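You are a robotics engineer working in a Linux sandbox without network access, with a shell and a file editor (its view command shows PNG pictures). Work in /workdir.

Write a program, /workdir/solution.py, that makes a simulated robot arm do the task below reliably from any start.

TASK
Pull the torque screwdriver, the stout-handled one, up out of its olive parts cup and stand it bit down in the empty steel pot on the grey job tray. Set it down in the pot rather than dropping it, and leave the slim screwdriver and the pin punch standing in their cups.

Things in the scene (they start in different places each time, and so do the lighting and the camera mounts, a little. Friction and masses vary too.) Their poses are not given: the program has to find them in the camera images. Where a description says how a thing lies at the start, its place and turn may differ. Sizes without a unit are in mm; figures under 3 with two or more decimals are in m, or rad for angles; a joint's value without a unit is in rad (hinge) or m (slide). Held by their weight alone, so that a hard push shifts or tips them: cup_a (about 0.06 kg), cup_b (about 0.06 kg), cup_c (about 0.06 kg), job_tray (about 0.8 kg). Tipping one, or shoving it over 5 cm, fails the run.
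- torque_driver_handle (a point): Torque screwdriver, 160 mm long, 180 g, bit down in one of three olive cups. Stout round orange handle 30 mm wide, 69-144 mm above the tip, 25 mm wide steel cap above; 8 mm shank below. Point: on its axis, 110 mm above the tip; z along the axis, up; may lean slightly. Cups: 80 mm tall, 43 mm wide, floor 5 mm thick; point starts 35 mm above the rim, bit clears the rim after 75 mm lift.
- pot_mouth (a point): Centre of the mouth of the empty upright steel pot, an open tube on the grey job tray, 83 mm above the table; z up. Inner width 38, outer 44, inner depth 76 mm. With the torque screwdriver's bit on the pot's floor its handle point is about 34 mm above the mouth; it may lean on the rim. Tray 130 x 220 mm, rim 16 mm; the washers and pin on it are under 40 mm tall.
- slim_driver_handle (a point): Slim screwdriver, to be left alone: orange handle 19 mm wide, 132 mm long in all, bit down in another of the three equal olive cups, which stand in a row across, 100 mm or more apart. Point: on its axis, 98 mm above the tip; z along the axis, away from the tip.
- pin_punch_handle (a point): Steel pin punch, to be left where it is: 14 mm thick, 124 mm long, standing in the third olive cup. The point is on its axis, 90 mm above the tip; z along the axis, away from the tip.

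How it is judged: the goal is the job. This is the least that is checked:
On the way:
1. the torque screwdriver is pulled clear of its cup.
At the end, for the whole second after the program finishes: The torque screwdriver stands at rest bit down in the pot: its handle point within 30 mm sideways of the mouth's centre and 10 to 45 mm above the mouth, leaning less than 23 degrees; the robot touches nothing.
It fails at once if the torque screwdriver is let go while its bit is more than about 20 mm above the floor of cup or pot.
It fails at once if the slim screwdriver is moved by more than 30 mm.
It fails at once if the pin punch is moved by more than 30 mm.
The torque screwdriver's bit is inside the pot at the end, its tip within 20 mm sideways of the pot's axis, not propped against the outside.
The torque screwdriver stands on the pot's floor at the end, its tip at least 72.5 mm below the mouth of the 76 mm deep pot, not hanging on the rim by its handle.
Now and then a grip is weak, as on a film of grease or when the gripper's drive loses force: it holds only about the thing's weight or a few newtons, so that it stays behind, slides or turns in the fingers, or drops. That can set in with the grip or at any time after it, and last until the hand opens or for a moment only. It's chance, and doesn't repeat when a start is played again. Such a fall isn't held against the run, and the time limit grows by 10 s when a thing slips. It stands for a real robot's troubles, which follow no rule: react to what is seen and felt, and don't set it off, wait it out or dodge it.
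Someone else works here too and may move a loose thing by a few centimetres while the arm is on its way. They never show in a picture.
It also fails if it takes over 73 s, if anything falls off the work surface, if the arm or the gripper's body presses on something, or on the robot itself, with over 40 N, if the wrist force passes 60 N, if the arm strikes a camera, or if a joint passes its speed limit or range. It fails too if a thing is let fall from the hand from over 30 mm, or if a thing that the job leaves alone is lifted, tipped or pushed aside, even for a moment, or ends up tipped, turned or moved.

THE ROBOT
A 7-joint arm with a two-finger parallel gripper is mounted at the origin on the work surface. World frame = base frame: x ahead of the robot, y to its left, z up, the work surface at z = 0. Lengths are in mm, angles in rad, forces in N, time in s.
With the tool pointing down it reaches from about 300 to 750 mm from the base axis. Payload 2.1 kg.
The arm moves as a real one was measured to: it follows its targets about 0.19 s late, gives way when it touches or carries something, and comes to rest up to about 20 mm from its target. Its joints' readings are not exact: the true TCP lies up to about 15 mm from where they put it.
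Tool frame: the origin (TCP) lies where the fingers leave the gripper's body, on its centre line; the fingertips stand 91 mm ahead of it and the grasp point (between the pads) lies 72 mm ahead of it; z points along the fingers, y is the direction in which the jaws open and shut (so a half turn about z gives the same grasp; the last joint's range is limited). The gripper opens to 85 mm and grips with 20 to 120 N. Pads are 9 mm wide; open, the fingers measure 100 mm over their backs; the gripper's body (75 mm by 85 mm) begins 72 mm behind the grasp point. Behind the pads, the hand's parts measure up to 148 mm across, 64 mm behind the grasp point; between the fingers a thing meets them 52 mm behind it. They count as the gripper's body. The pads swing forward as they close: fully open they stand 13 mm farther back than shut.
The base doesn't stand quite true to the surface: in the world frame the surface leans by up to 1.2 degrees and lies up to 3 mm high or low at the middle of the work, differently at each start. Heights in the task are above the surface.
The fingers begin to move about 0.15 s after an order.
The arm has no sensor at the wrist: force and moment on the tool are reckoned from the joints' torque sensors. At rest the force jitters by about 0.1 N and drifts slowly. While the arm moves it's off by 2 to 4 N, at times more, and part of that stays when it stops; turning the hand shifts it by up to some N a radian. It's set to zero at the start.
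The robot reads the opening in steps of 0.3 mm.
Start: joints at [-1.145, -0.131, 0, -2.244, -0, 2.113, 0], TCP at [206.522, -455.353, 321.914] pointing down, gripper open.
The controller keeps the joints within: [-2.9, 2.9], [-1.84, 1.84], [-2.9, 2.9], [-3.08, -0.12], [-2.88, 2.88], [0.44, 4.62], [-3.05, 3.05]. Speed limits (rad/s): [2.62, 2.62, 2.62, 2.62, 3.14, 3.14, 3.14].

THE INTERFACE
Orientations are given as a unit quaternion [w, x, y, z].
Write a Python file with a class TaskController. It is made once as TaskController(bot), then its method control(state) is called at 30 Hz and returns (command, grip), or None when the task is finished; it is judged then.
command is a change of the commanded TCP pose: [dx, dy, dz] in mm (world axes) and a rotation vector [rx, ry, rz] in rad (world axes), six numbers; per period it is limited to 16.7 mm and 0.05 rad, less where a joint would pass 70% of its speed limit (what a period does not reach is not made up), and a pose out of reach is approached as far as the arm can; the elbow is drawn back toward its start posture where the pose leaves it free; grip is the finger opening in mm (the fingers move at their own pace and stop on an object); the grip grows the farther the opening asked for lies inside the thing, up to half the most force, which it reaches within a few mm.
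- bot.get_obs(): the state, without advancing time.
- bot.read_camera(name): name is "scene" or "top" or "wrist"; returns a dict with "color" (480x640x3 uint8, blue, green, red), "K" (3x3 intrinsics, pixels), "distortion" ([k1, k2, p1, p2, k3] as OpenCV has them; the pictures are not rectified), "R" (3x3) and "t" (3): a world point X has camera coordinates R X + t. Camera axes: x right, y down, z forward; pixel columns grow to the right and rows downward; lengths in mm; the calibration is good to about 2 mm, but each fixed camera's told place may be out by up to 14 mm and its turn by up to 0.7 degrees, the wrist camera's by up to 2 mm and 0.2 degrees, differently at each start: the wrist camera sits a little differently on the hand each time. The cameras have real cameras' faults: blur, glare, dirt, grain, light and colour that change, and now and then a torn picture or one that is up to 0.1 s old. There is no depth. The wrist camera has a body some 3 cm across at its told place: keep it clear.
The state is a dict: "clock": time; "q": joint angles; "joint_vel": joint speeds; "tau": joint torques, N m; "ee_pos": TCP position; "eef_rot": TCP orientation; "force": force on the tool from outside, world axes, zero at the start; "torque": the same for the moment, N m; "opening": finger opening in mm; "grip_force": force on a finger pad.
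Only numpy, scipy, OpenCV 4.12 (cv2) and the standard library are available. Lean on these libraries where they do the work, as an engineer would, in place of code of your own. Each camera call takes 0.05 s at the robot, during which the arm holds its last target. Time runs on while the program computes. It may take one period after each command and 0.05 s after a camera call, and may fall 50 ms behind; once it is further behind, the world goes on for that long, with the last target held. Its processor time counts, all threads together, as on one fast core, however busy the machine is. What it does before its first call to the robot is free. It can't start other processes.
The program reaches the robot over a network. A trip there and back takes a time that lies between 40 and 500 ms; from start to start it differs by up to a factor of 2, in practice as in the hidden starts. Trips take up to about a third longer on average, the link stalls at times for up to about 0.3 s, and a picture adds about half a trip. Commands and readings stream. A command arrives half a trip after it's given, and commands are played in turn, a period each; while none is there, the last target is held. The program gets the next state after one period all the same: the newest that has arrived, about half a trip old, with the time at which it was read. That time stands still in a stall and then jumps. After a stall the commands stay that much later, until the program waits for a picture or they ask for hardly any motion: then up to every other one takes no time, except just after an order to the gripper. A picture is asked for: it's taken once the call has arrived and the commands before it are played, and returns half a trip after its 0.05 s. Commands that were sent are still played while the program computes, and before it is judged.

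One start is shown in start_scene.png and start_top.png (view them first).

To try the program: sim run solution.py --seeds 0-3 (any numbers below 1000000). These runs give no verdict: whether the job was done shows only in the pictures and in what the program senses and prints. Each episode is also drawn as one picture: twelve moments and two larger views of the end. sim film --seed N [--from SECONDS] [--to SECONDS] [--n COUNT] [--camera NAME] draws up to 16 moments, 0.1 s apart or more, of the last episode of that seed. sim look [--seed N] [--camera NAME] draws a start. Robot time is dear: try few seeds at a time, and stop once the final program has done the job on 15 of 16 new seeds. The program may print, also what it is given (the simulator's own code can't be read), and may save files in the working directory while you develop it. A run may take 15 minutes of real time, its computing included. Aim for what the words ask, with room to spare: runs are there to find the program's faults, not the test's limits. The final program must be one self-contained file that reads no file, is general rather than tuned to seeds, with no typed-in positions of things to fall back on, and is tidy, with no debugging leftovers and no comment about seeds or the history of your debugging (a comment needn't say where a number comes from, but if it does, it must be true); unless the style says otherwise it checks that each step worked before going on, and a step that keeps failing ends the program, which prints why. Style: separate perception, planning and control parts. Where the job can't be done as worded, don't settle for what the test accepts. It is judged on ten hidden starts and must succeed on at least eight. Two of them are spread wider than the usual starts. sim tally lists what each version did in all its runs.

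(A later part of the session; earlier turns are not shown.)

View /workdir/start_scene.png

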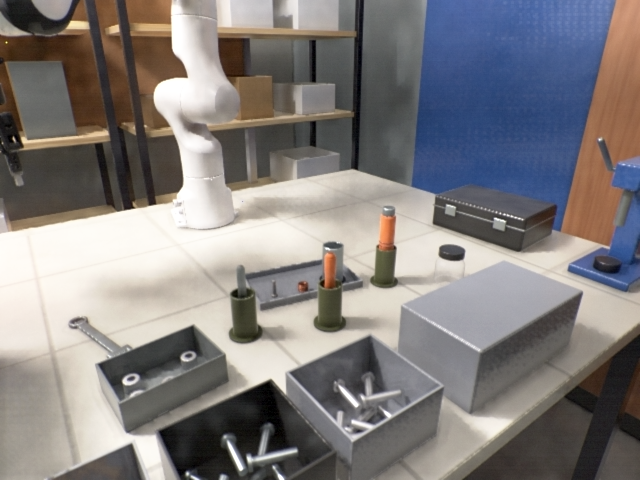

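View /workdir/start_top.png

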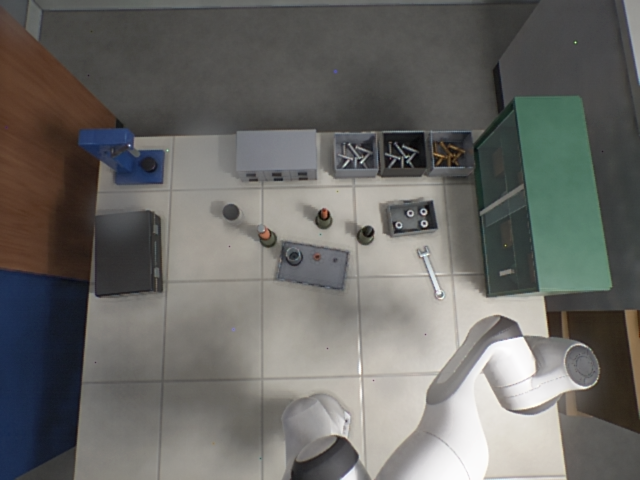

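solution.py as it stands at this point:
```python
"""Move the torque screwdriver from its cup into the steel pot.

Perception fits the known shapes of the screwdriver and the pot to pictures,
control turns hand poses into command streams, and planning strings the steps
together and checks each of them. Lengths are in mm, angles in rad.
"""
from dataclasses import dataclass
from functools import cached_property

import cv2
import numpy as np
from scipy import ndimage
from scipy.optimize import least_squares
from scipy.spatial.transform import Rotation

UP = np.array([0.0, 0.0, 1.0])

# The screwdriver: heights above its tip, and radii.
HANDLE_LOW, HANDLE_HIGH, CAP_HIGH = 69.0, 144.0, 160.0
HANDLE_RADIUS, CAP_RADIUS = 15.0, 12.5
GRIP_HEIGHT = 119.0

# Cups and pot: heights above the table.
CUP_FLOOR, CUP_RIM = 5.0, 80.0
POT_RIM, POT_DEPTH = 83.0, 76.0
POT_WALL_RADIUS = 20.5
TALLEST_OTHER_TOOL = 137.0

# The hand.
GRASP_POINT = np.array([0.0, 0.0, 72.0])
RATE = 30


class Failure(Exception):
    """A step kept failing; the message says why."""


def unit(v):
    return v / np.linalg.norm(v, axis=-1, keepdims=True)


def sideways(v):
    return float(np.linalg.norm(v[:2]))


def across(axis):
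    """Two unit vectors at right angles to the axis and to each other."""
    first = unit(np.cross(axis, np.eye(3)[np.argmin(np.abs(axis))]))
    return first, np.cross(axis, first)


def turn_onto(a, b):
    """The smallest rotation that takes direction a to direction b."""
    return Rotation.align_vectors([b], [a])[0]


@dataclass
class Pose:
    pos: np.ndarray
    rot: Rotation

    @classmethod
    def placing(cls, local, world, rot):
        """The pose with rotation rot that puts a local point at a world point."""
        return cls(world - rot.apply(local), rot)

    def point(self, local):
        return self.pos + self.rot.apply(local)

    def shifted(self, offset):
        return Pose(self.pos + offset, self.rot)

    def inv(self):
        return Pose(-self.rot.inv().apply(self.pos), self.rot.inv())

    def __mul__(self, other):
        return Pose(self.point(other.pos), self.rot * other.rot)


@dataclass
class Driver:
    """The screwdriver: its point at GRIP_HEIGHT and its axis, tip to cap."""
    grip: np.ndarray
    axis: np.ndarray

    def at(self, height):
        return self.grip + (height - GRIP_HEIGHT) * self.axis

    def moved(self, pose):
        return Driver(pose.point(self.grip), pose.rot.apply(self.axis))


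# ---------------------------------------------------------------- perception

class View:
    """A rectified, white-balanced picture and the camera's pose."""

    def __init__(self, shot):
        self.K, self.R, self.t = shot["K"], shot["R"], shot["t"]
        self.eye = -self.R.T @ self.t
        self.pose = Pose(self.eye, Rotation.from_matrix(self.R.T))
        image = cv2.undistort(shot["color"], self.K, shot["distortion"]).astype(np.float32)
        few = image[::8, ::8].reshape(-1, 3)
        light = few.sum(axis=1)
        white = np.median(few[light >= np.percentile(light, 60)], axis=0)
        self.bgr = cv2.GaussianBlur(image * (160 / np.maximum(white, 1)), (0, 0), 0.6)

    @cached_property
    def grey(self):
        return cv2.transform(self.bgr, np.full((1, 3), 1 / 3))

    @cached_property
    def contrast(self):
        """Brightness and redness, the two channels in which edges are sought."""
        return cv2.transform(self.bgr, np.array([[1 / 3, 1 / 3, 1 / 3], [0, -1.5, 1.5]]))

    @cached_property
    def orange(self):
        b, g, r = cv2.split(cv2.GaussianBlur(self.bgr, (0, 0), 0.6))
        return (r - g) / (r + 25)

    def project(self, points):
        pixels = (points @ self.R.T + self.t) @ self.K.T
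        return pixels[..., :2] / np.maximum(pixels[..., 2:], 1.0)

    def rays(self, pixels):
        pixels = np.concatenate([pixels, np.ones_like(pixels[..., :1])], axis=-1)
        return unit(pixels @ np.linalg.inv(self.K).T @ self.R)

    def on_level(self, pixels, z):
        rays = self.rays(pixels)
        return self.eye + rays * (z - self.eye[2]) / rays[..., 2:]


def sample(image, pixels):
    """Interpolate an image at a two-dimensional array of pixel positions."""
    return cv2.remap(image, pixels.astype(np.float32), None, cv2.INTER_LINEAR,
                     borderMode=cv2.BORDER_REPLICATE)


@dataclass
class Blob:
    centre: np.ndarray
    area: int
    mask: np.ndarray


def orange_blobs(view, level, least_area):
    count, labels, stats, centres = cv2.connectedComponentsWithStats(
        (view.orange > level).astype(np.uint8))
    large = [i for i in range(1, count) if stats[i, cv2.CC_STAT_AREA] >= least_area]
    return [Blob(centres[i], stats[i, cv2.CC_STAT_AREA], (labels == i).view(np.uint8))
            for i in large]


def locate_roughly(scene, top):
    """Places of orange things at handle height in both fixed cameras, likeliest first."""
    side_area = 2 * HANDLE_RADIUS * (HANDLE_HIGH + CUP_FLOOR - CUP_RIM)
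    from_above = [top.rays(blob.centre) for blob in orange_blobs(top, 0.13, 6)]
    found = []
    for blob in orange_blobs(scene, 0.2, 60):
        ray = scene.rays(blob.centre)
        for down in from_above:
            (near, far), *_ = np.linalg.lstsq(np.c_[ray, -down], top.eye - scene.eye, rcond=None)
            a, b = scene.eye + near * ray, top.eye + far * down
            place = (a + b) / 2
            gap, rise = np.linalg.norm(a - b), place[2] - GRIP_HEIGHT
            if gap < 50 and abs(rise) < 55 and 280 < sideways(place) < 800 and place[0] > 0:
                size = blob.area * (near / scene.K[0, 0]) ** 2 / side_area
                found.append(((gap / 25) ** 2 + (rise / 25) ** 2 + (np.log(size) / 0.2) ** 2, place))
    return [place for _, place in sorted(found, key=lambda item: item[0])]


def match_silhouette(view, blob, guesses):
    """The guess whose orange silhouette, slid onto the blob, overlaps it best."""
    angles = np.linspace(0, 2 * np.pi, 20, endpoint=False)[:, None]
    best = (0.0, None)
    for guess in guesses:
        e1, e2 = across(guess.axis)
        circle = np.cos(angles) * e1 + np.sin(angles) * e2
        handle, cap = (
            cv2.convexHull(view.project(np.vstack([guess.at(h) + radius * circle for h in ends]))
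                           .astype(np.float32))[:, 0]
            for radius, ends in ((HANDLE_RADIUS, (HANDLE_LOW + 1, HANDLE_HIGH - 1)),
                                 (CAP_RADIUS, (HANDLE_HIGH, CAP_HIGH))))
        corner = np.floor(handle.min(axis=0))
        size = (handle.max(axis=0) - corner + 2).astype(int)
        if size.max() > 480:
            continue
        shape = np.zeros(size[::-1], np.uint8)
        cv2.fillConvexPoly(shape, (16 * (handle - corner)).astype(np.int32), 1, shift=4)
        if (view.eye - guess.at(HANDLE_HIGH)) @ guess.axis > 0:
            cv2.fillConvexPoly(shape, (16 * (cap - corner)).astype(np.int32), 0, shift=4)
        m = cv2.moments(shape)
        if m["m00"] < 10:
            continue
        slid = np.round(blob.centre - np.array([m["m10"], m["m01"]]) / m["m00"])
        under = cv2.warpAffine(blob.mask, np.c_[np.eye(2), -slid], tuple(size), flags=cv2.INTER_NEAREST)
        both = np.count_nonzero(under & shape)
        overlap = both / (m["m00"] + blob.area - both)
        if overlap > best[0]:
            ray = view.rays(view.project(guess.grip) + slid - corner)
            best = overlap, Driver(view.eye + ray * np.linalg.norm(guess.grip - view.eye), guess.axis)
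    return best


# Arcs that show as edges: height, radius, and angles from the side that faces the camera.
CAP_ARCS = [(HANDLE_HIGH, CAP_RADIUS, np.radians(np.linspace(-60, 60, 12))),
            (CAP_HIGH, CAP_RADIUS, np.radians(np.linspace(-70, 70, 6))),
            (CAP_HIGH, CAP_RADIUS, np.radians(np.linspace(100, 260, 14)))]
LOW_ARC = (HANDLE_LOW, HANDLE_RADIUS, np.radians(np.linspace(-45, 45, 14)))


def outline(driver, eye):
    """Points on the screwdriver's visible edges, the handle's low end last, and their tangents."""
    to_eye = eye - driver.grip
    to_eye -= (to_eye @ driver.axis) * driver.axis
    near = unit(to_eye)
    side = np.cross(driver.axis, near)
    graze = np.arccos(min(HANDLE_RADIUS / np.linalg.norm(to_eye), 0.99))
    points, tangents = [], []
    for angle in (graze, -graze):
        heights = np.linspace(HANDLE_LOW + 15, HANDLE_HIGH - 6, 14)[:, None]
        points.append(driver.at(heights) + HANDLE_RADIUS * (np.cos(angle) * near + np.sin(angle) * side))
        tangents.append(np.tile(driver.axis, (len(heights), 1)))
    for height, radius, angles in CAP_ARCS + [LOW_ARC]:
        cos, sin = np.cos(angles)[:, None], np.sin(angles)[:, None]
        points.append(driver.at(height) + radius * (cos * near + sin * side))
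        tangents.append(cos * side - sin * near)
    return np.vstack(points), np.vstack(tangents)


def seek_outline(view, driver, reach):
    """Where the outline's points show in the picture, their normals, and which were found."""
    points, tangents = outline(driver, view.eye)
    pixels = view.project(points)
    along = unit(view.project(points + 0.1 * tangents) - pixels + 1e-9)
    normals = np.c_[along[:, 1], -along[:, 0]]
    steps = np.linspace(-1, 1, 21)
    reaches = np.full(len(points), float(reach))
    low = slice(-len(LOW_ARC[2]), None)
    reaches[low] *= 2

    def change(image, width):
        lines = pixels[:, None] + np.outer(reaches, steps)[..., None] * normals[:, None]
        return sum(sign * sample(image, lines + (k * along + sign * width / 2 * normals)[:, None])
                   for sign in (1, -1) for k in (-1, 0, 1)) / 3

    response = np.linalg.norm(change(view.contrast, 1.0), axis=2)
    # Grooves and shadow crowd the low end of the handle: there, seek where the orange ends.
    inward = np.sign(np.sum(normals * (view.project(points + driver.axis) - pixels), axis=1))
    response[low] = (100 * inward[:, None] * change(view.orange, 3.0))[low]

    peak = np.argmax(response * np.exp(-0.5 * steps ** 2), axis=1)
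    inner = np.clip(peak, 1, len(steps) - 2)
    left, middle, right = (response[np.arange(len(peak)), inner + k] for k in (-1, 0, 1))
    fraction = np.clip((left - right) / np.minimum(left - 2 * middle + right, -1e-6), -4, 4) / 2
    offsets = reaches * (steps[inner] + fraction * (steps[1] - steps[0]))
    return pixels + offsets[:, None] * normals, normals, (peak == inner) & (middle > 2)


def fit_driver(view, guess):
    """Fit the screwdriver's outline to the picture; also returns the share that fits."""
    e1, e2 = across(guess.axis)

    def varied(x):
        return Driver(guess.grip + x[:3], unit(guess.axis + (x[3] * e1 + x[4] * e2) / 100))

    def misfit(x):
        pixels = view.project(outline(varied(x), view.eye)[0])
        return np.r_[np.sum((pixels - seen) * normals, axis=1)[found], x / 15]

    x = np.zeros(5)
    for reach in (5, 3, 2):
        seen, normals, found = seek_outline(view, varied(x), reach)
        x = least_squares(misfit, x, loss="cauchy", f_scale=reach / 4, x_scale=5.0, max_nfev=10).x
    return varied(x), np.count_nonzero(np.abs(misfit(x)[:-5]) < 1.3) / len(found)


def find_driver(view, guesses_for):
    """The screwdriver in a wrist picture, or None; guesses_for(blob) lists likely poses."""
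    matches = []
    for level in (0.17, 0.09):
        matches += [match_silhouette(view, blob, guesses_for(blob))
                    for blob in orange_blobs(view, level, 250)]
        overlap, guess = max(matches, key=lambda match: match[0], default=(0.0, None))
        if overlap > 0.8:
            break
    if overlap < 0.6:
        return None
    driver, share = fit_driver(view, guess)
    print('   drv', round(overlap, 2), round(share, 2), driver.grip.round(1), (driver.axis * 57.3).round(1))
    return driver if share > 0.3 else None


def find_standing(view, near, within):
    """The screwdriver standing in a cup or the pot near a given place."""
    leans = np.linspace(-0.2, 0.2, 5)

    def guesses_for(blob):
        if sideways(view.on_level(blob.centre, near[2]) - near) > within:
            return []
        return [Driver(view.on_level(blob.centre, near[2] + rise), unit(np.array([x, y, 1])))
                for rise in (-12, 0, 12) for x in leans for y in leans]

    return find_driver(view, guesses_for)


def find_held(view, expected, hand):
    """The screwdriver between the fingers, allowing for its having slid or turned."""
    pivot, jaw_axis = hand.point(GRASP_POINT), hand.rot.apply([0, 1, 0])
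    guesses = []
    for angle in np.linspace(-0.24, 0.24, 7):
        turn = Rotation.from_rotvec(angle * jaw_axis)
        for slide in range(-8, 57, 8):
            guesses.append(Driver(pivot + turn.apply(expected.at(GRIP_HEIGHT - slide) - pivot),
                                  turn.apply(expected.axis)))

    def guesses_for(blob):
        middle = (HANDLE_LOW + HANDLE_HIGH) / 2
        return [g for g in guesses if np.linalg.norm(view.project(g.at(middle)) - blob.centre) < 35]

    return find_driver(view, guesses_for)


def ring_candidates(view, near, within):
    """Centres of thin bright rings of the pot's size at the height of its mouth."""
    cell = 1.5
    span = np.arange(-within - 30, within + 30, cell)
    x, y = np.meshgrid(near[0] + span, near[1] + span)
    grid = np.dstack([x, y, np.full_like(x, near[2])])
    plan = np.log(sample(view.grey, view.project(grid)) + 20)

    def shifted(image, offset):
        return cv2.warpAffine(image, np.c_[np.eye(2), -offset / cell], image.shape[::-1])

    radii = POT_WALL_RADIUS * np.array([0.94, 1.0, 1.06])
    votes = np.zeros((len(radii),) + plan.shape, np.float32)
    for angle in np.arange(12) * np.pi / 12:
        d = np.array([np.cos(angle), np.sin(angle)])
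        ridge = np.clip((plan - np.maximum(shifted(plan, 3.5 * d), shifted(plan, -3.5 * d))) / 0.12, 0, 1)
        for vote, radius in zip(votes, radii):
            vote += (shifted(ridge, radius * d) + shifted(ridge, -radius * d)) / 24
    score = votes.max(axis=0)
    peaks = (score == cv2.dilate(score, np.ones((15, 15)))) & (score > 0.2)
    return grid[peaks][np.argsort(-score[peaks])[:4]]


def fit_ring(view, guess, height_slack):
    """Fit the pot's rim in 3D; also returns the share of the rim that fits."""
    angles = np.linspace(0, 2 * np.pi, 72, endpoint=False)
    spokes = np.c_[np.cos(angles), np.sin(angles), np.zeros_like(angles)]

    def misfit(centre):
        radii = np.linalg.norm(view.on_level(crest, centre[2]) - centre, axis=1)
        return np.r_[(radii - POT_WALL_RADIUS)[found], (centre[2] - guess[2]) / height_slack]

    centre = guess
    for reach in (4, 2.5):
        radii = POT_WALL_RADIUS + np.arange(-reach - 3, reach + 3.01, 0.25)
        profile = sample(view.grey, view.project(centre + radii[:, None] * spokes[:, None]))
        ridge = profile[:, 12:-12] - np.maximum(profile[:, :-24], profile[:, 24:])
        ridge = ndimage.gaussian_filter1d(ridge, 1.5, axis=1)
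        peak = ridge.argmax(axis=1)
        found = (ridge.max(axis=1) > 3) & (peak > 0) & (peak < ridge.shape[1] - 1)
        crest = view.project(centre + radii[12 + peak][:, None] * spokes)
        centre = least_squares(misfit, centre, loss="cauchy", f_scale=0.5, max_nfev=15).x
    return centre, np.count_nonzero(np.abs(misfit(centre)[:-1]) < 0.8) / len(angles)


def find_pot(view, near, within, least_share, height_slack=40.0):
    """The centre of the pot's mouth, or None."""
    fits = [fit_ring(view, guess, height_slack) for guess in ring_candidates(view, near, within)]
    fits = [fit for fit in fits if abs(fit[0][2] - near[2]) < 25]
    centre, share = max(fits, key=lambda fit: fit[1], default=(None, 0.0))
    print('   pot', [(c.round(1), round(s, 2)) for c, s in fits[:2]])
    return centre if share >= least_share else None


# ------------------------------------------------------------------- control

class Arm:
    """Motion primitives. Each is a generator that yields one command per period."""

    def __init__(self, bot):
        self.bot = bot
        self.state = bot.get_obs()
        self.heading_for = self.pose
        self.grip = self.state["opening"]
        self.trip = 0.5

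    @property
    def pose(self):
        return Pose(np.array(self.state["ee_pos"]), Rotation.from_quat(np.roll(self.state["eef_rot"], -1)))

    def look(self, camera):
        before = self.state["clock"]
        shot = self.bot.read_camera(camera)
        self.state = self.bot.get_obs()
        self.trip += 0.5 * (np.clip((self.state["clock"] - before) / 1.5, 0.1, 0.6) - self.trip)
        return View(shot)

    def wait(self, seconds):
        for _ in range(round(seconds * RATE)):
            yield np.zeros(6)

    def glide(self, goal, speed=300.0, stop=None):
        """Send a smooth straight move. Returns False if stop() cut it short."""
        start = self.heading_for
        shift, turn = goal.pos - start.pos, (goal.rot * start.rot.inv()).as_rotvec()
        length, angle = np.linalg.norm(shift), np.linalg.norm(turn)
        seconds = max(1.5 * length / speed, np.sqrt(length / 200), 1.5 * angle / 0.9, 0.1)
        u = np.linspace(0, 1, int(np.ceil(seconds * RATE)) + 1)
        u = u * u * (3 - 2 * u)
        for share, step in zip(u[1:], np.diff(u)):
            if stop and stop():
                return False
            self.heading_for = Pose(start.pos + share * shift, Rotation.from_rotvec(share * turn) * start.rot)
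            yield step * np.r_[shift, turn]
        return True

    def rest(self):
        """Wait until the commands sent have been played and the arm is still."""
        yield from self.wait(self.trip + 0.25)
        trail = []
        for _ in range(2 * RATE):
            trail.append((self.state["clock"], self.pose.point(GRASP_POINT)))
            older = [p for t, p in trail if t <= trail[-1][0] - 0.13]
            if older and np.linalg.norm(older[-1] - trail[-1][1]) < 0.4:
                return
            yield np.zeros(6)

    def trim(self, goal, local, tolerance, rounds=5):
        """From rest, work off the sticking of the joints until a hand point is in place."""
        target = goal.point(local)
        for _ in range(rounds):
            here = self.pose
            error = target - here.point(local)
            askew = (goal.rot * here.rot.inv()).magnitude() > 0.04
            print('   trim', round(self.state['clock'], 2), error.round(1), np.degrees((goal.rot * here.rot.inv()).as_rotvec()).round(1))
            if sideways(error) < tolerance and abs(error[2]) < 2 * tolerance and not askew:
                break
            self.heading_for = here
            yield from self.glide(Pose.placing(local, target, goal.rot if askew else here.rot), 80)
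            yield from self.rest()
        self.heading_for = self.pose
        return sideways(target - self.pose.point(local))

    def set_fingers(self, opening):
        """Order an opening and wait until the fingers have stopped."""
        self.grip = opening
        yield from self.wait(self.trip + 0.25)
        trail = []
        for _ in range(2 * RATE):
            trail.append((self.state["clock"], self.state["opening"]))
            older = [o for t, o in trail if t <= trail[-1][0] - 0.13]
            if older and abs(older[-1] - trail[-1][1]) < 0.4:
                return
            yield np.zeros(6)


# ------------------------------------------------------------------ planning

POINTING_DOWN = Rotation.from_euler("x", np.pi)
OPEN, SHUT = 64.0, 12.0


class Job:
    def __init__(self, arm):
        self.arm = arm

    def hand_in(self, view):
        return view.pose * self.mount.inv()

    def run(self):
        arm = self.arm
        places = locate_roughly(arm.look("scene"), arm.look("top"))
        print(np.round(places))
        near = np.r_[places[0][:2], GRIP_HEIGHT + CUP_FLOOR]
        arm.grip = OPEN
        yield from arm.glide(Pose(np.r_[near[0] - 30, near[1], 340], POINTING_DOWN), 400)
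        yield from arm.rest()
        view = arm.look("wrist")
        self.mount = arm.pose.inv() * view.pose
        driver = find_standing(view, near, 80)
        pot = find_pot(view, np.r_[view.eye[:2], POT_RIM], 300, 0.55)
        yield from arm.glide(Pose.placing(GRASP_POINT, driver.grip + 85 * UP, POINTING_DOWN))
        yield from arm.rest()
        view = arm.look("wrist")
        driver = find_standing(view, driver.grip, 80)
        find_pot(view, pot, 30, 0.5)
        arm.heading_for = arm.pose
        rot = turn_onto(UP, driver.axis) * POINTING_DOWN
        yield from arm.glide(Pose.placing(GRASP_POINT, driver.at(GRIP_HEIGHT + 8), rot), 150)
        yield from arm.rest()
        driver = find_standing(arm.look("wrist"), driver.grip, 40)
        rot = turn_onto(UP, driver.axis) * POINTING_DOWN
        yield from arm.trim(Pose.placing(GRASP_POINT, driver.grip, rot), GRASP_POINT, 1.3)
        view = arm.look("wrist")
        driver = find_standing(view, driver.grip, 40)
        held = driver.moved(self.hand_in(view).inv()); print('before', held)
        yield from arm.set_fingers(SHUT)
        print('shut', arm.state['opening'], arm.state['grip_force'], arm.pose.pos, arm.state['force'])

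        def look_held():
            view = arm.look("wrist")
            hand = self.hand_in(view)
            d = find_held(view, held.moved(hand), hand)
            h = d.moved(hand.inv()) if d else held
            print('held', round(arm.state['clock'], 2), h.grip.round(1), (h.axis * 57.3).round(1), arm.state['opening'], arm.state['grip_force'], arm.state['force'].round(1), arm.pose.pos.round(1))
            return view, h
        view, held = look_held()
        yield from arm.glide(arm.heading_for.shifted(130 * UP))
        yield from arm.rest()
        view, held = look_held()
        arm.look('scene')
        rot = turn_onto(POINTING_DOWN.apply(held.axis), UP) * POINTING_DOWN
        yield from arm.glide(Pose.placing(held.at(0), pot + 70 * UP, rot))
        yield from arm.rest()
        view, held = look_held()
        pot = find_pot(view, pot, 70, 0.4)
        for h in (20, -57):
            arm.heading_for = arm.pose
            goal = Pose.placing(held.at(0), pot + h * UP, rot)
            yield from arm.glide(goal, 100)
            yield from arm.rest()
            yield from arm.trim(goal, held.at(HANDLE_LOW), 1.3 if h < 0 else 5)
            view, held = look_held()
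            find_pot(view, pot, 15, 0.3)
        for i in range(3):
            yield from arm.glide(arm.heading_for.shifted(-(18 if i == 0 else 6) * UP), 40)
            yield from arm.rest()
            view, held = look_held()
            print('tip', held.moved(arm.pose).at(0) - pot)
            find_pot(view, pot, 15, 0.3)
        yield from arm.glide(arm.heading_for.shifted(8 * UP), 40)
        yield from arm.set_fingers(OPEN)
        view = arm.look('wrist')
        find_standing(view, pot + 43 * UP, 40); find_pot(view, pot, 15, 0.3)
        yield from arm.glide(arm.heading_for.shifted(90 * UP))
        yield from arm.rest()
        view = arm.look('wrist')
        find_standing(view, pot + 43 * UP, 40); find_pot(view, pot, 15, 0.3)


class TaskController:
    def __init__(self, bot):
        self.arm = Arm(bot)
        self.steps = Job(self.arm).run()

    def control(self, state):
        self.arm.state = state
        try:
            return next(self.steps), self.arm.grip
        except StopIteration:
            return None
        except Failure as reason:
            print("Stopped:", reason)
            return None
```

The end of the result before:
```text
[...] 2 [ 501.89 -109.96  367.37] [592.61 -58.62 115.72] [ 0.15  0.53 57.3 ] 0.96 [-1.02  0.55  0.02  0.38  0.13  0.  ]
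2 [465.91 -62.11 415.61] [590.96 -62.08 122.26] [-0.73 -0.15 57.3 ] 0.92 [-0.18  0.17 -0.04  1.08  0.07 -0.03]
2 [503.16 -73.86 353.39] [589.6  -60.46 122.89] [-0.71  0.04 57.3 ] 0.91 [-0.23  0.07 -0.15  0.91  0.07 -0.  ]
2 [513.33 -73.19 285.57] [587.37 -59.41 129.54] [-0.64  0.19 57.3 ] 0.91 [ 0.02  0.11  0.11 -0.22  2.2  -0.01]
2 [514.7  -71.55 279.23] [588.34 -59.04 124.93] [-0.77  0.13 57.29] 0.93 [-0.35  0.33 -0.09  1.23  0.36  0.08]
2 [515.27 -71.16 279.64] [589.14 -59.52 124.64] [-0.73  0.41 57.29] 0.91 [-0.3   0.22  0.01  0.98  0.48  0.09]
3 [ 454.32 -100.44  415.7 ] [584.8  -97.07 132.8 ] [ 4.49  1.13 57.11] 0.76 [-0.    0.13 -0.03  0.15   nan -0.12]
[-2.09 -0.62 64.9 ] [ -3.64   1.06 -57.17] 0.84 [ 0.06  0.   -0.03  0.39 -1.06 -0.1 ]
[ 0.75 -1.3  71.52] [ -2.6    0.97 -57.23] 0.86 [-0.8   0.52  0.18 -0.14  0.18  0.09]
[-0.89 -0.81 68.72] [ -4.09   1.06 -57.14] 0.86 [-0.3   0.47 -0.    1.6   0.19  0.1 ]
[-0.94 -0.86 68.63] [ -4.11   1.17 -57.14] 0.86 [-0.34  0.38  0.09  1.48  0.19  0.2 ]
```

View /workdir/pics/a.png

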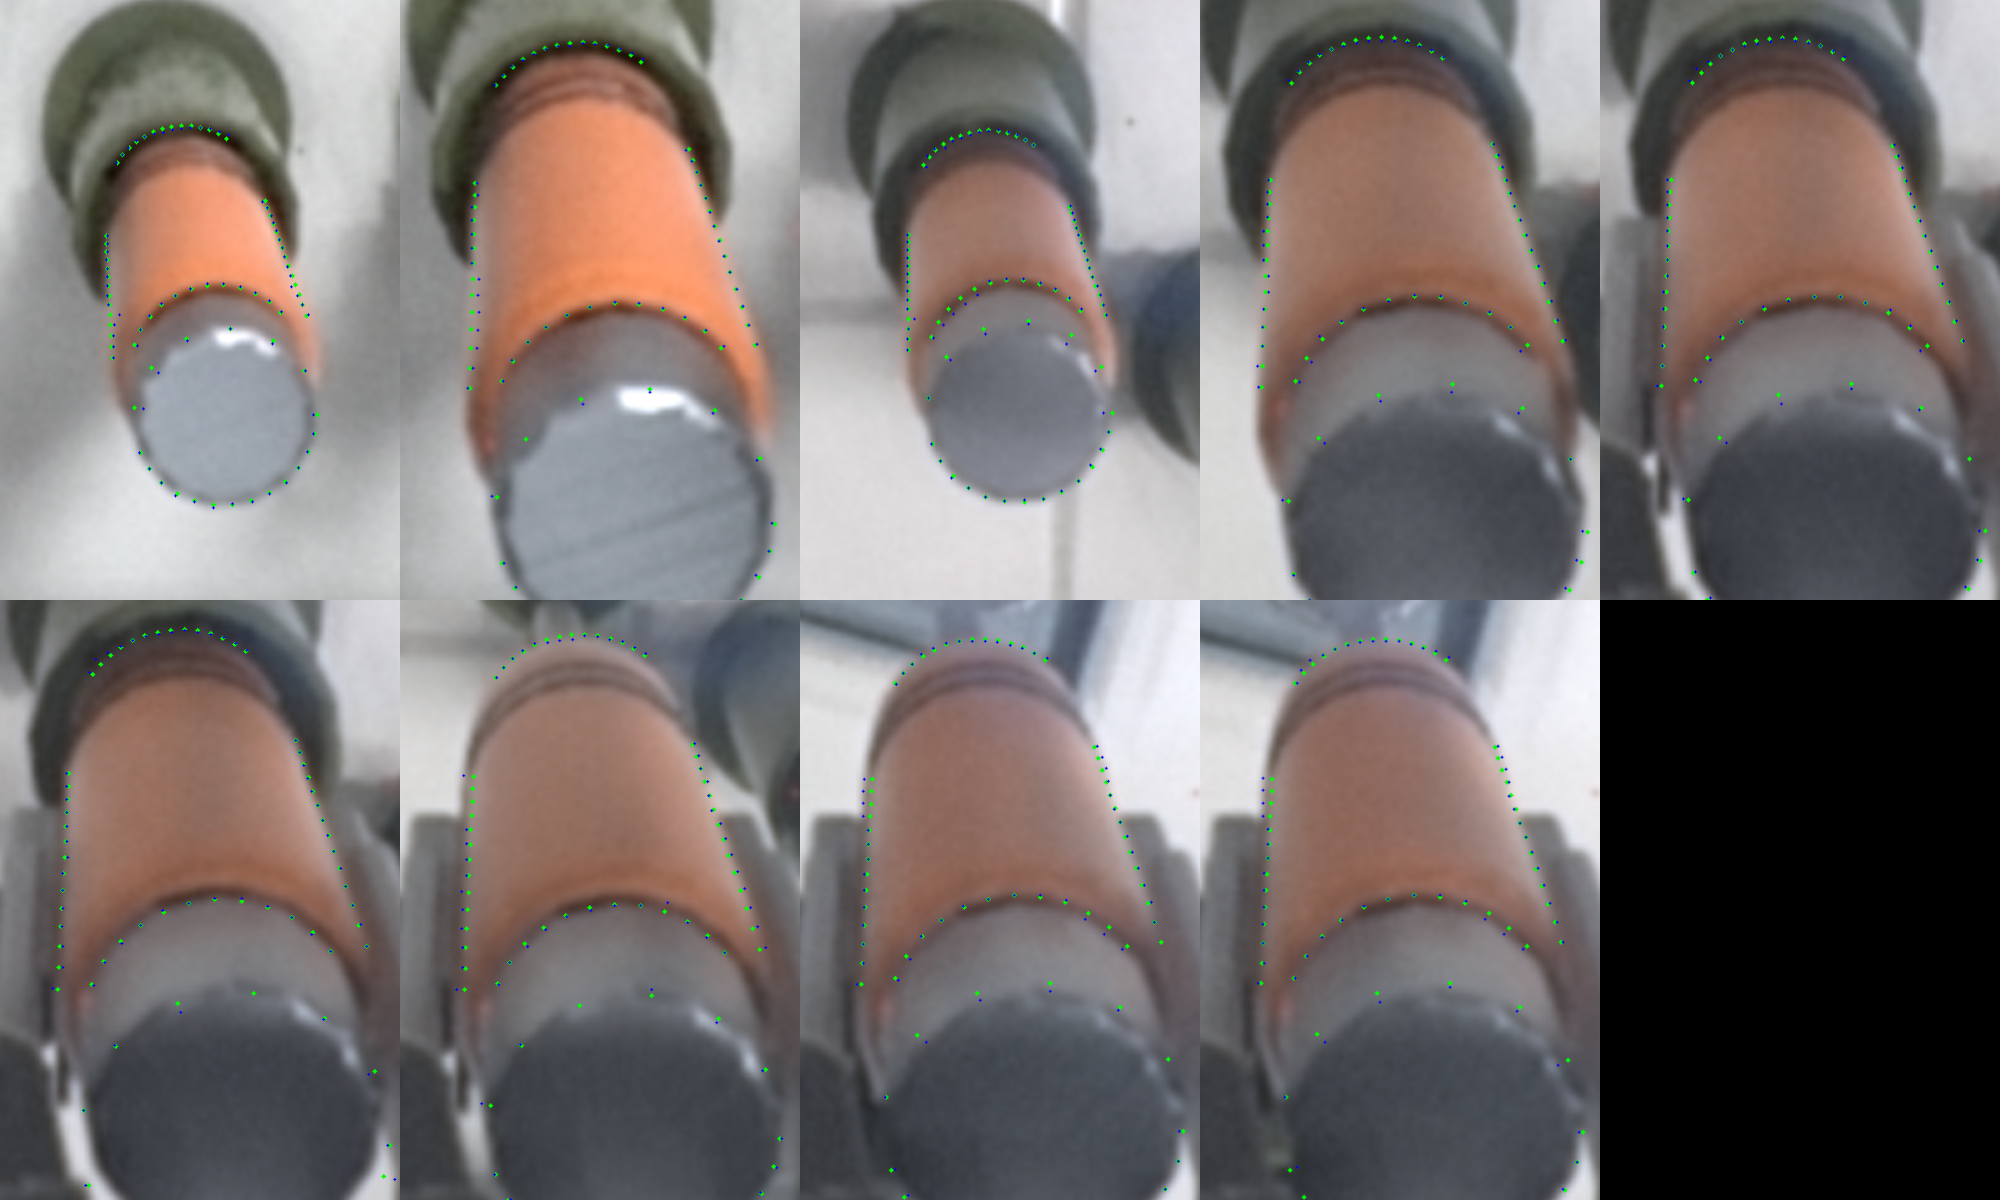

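```bash
cd /workdir; python3 - <<'E'
s=open('solution.py').read()
s=s.replace("(CAP_HIGH, CAP_RADIUS, np.radians(np.linspace(-70, 70, 6)))","(CAP_HIGH, CAP_RADIUS - CAP_CHAMFER, np.radians(np.linspace(-70, 70, 6)))")
s=s.replace("(CAP_HIGH, CAP_RADIUS, np.radians(np.linspace(100, 260, 14)))","(CAP_HIGH - CAP_CHAMFER, CAP_RADIUS, np.radians(np.linspace(100, 260, 14)))")
s=s.replace("HANDLE_RADIUS, CAP_RADIUS = 15.0, 12.5","HANDLE_RADIUS, CAP_RADIUS, CAP_CHAMFER = 15.0, 12.5, 0.6")
a=s.index("def find_driver("); b=s.index("def find_standing(")
s=s[:a]+'''def find_driver(view, guesses_for):
    """The screwdriver in a wrist picture, or None; guesses_for(blob) lists likely poses."""
    matches = []
    for level in (0.17, 0.09, 0.3):
        matches += [match_silhouette(view, blob, guesses_for(blob))
                    for blob in orange_blobs(view, level, 250)]
        overlap, guess = max(matches, key=lambda match: match[0], default=(0.0, None))
        if overlap > 0.8:
            break
    if overlap < 0.6:
        return None
    ray = guess.grip - view.eye
    fits = [fit_driver(view, Driver(guess.grip + farther * ray, guess.axis)) for farther in (0, -0.04, 0.04)]
    driver, share = max(fits, key=lambda fit: fit[1])
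    print('   drv', round(overlap, 2), round(share, 2), driver.grip.round(1), (driver.axis * 57.3).round(1))
    return driver if share > 0.5 else None


'''+s[b:]
s=s.replace("np.count_nonzero(np.abs(misfit(x)[:-5]) < 1.3) / len(found)","np.sum(np.exp(-0.5 * misfit(x)[:-5] ** 2)) / len(found)")
open('solution.py','w').write(s)
E
python3 dev/an4.py 2>&1 | grep -v -i warn
```

```text
  return np.array([np.nanmedian(x) for x in np.split(r,[14,28,40,46,60])])
1 [413.12 -70.33 455.59] [658.11  57.85 119.85] [ 0.74  1.73 57.27] 0.73 [ 0.08 -1.88 -0.   -0.56 -0.07 -0.07]
1 [433.29  84.13 455.88] [664.13  55.83 113.25] [ 2.32  0.31 57.25] 0.94 [-0.09  0.1   0.06 -0.26  0.03 -0.04]
1 [457.58  84.63 369.76] [661.62  58.09 117.86] [ 2.34  0.76 57.25] 0.75 [ 0.11  0.02 -0.07  0.76 -0.11  0.03]
1 [502.07 -10.63 367.04] [652.95  58.63 125.69] [ 0.58  1.03 57.29] 0.86 [ 0.04 -0.05  0.01 -1.11 -0.1   0.01]
1 [ 501.91 -109.96  367.35] [654.83  61.42 120.47] [ 0.44  1.15 57.29] 0.89 [ 0.08 -0.2   0.02 -0.83  0.03 -0.05]
1 [507.8   69.48 414.95] [654.25  57.58 125.  ] [ 0.99  0.89 57.28] 0.94 [ 0.29 -0.13 -0.02 -0.54 -0.09 -0.05]
1 [568.82  45.42 356.26] [652.03  58.56 124.18] [ 1.25  1.29 57.27] 0.92 [ 0.24 -0.17 -0.1  -0.03 -0.12 -0.15]
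1 [576.28  49.71 287.84] [650.66  59.8  126.19] [ 0.92  1.18 57.28] 0.89 [ 0.07 -0.05 -0.02 -0.19 -0.03 -0.03]
2 [413.09 -70.32 455.61] [592.   -63.13 123.12] [-0.85  0.   57.29] 0.92 [ 0.03  0.08  0.06  0.11  0.03 -0.03]
2 [433.25  84.13 455.89] [592.33 -63.29 125.23] [-0.88 -1.11 57.28] 0.92 [ 0.12 -0.2  -0.11 -0.74 -0.06  0.02]
2 [457.65  84.66 369.49] [590.64 -61.15 127.13] [-1.29 -0.6  57.28] 0.91 [ 0.09 -0.16 -0.03 -0.67 -0.08 -0.08]
2 [502.01 -10.3  367.07] [592.25 -62.52 118.26] [ 0.58 -1.85 57.27] 0.85 [-0.8   0.36  0.23  0.16  0.19 -0.  ]
2 [ 501.89 -109.96  367.37] [591.47 -59.16 118.98] [-0.28  0.33 57.3 ] 0.85 [-1.16  0.3   0.22 -0.09  0.19 -0.09]
2 [465.91 -62.11 415.61] [590.85 -62.06 122.9 ] [-0.61 -0.   57.3 ] 0.92 [-0.23  0.13  0.08  0.35  0.13  0.04]
2 [503.16 -73.86 353.39] [591.01 -60.27 120.12] [ 0.15 -0.03 57.3 ] 0.9 [-0.45  0.3   0.57  0.01  0.28  0.02]
2 [513.33 -73.19 285.57] [589.48 -59.08 123.49] [-0.09  0.   57.3 ] 0.87 [-0.73  0.79  0.57 -0.72  0.24 -0.  ]
2 [514.7  -71.55 279.23] [587.77 -59.16 126.31] [-1.04  0.12 57.29] 0.87 [-0.14  0.19  0.02  0.09  0.18  0.04]
2 [515.27 -71.16 279.64] [588.74 -59.58 125.73] [-0.89  0.45 57.29] 0.88 [-0.17  0.07 -0.02  0.42  0.22  0.06]
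3 [ 454.32 -100.44  415.7 ] [584.66 -97.04 133.02] [ 4.35  1.25 57.12] 0.69 [-0.    0.11  0.01 -0.29   nan -0.17]
[ 0.1  -1.02 70.09] [ -3.03   0.72 -57.22] 0.88 [-0.52  0.66  0.27 -0.22  0.34  0.13]
[-0.16 -1.14 69.66] [ -3.03   0.85 -57.21] 0.86 [-0.84  0.35  0.45 -0.2   0.14  0.04]
[-1.37 -0.77 67.67] [ -4.26   0.95 -57.13] 0.84 [-0.28  0.23 -0.02  0.32  0.23  0.15]
[-1.43 -0.78 67.54] [ -4.31   1.01 -57.13] 0.84 [-0.2   0.13  0.05  0.26  0.16  0.12]
```

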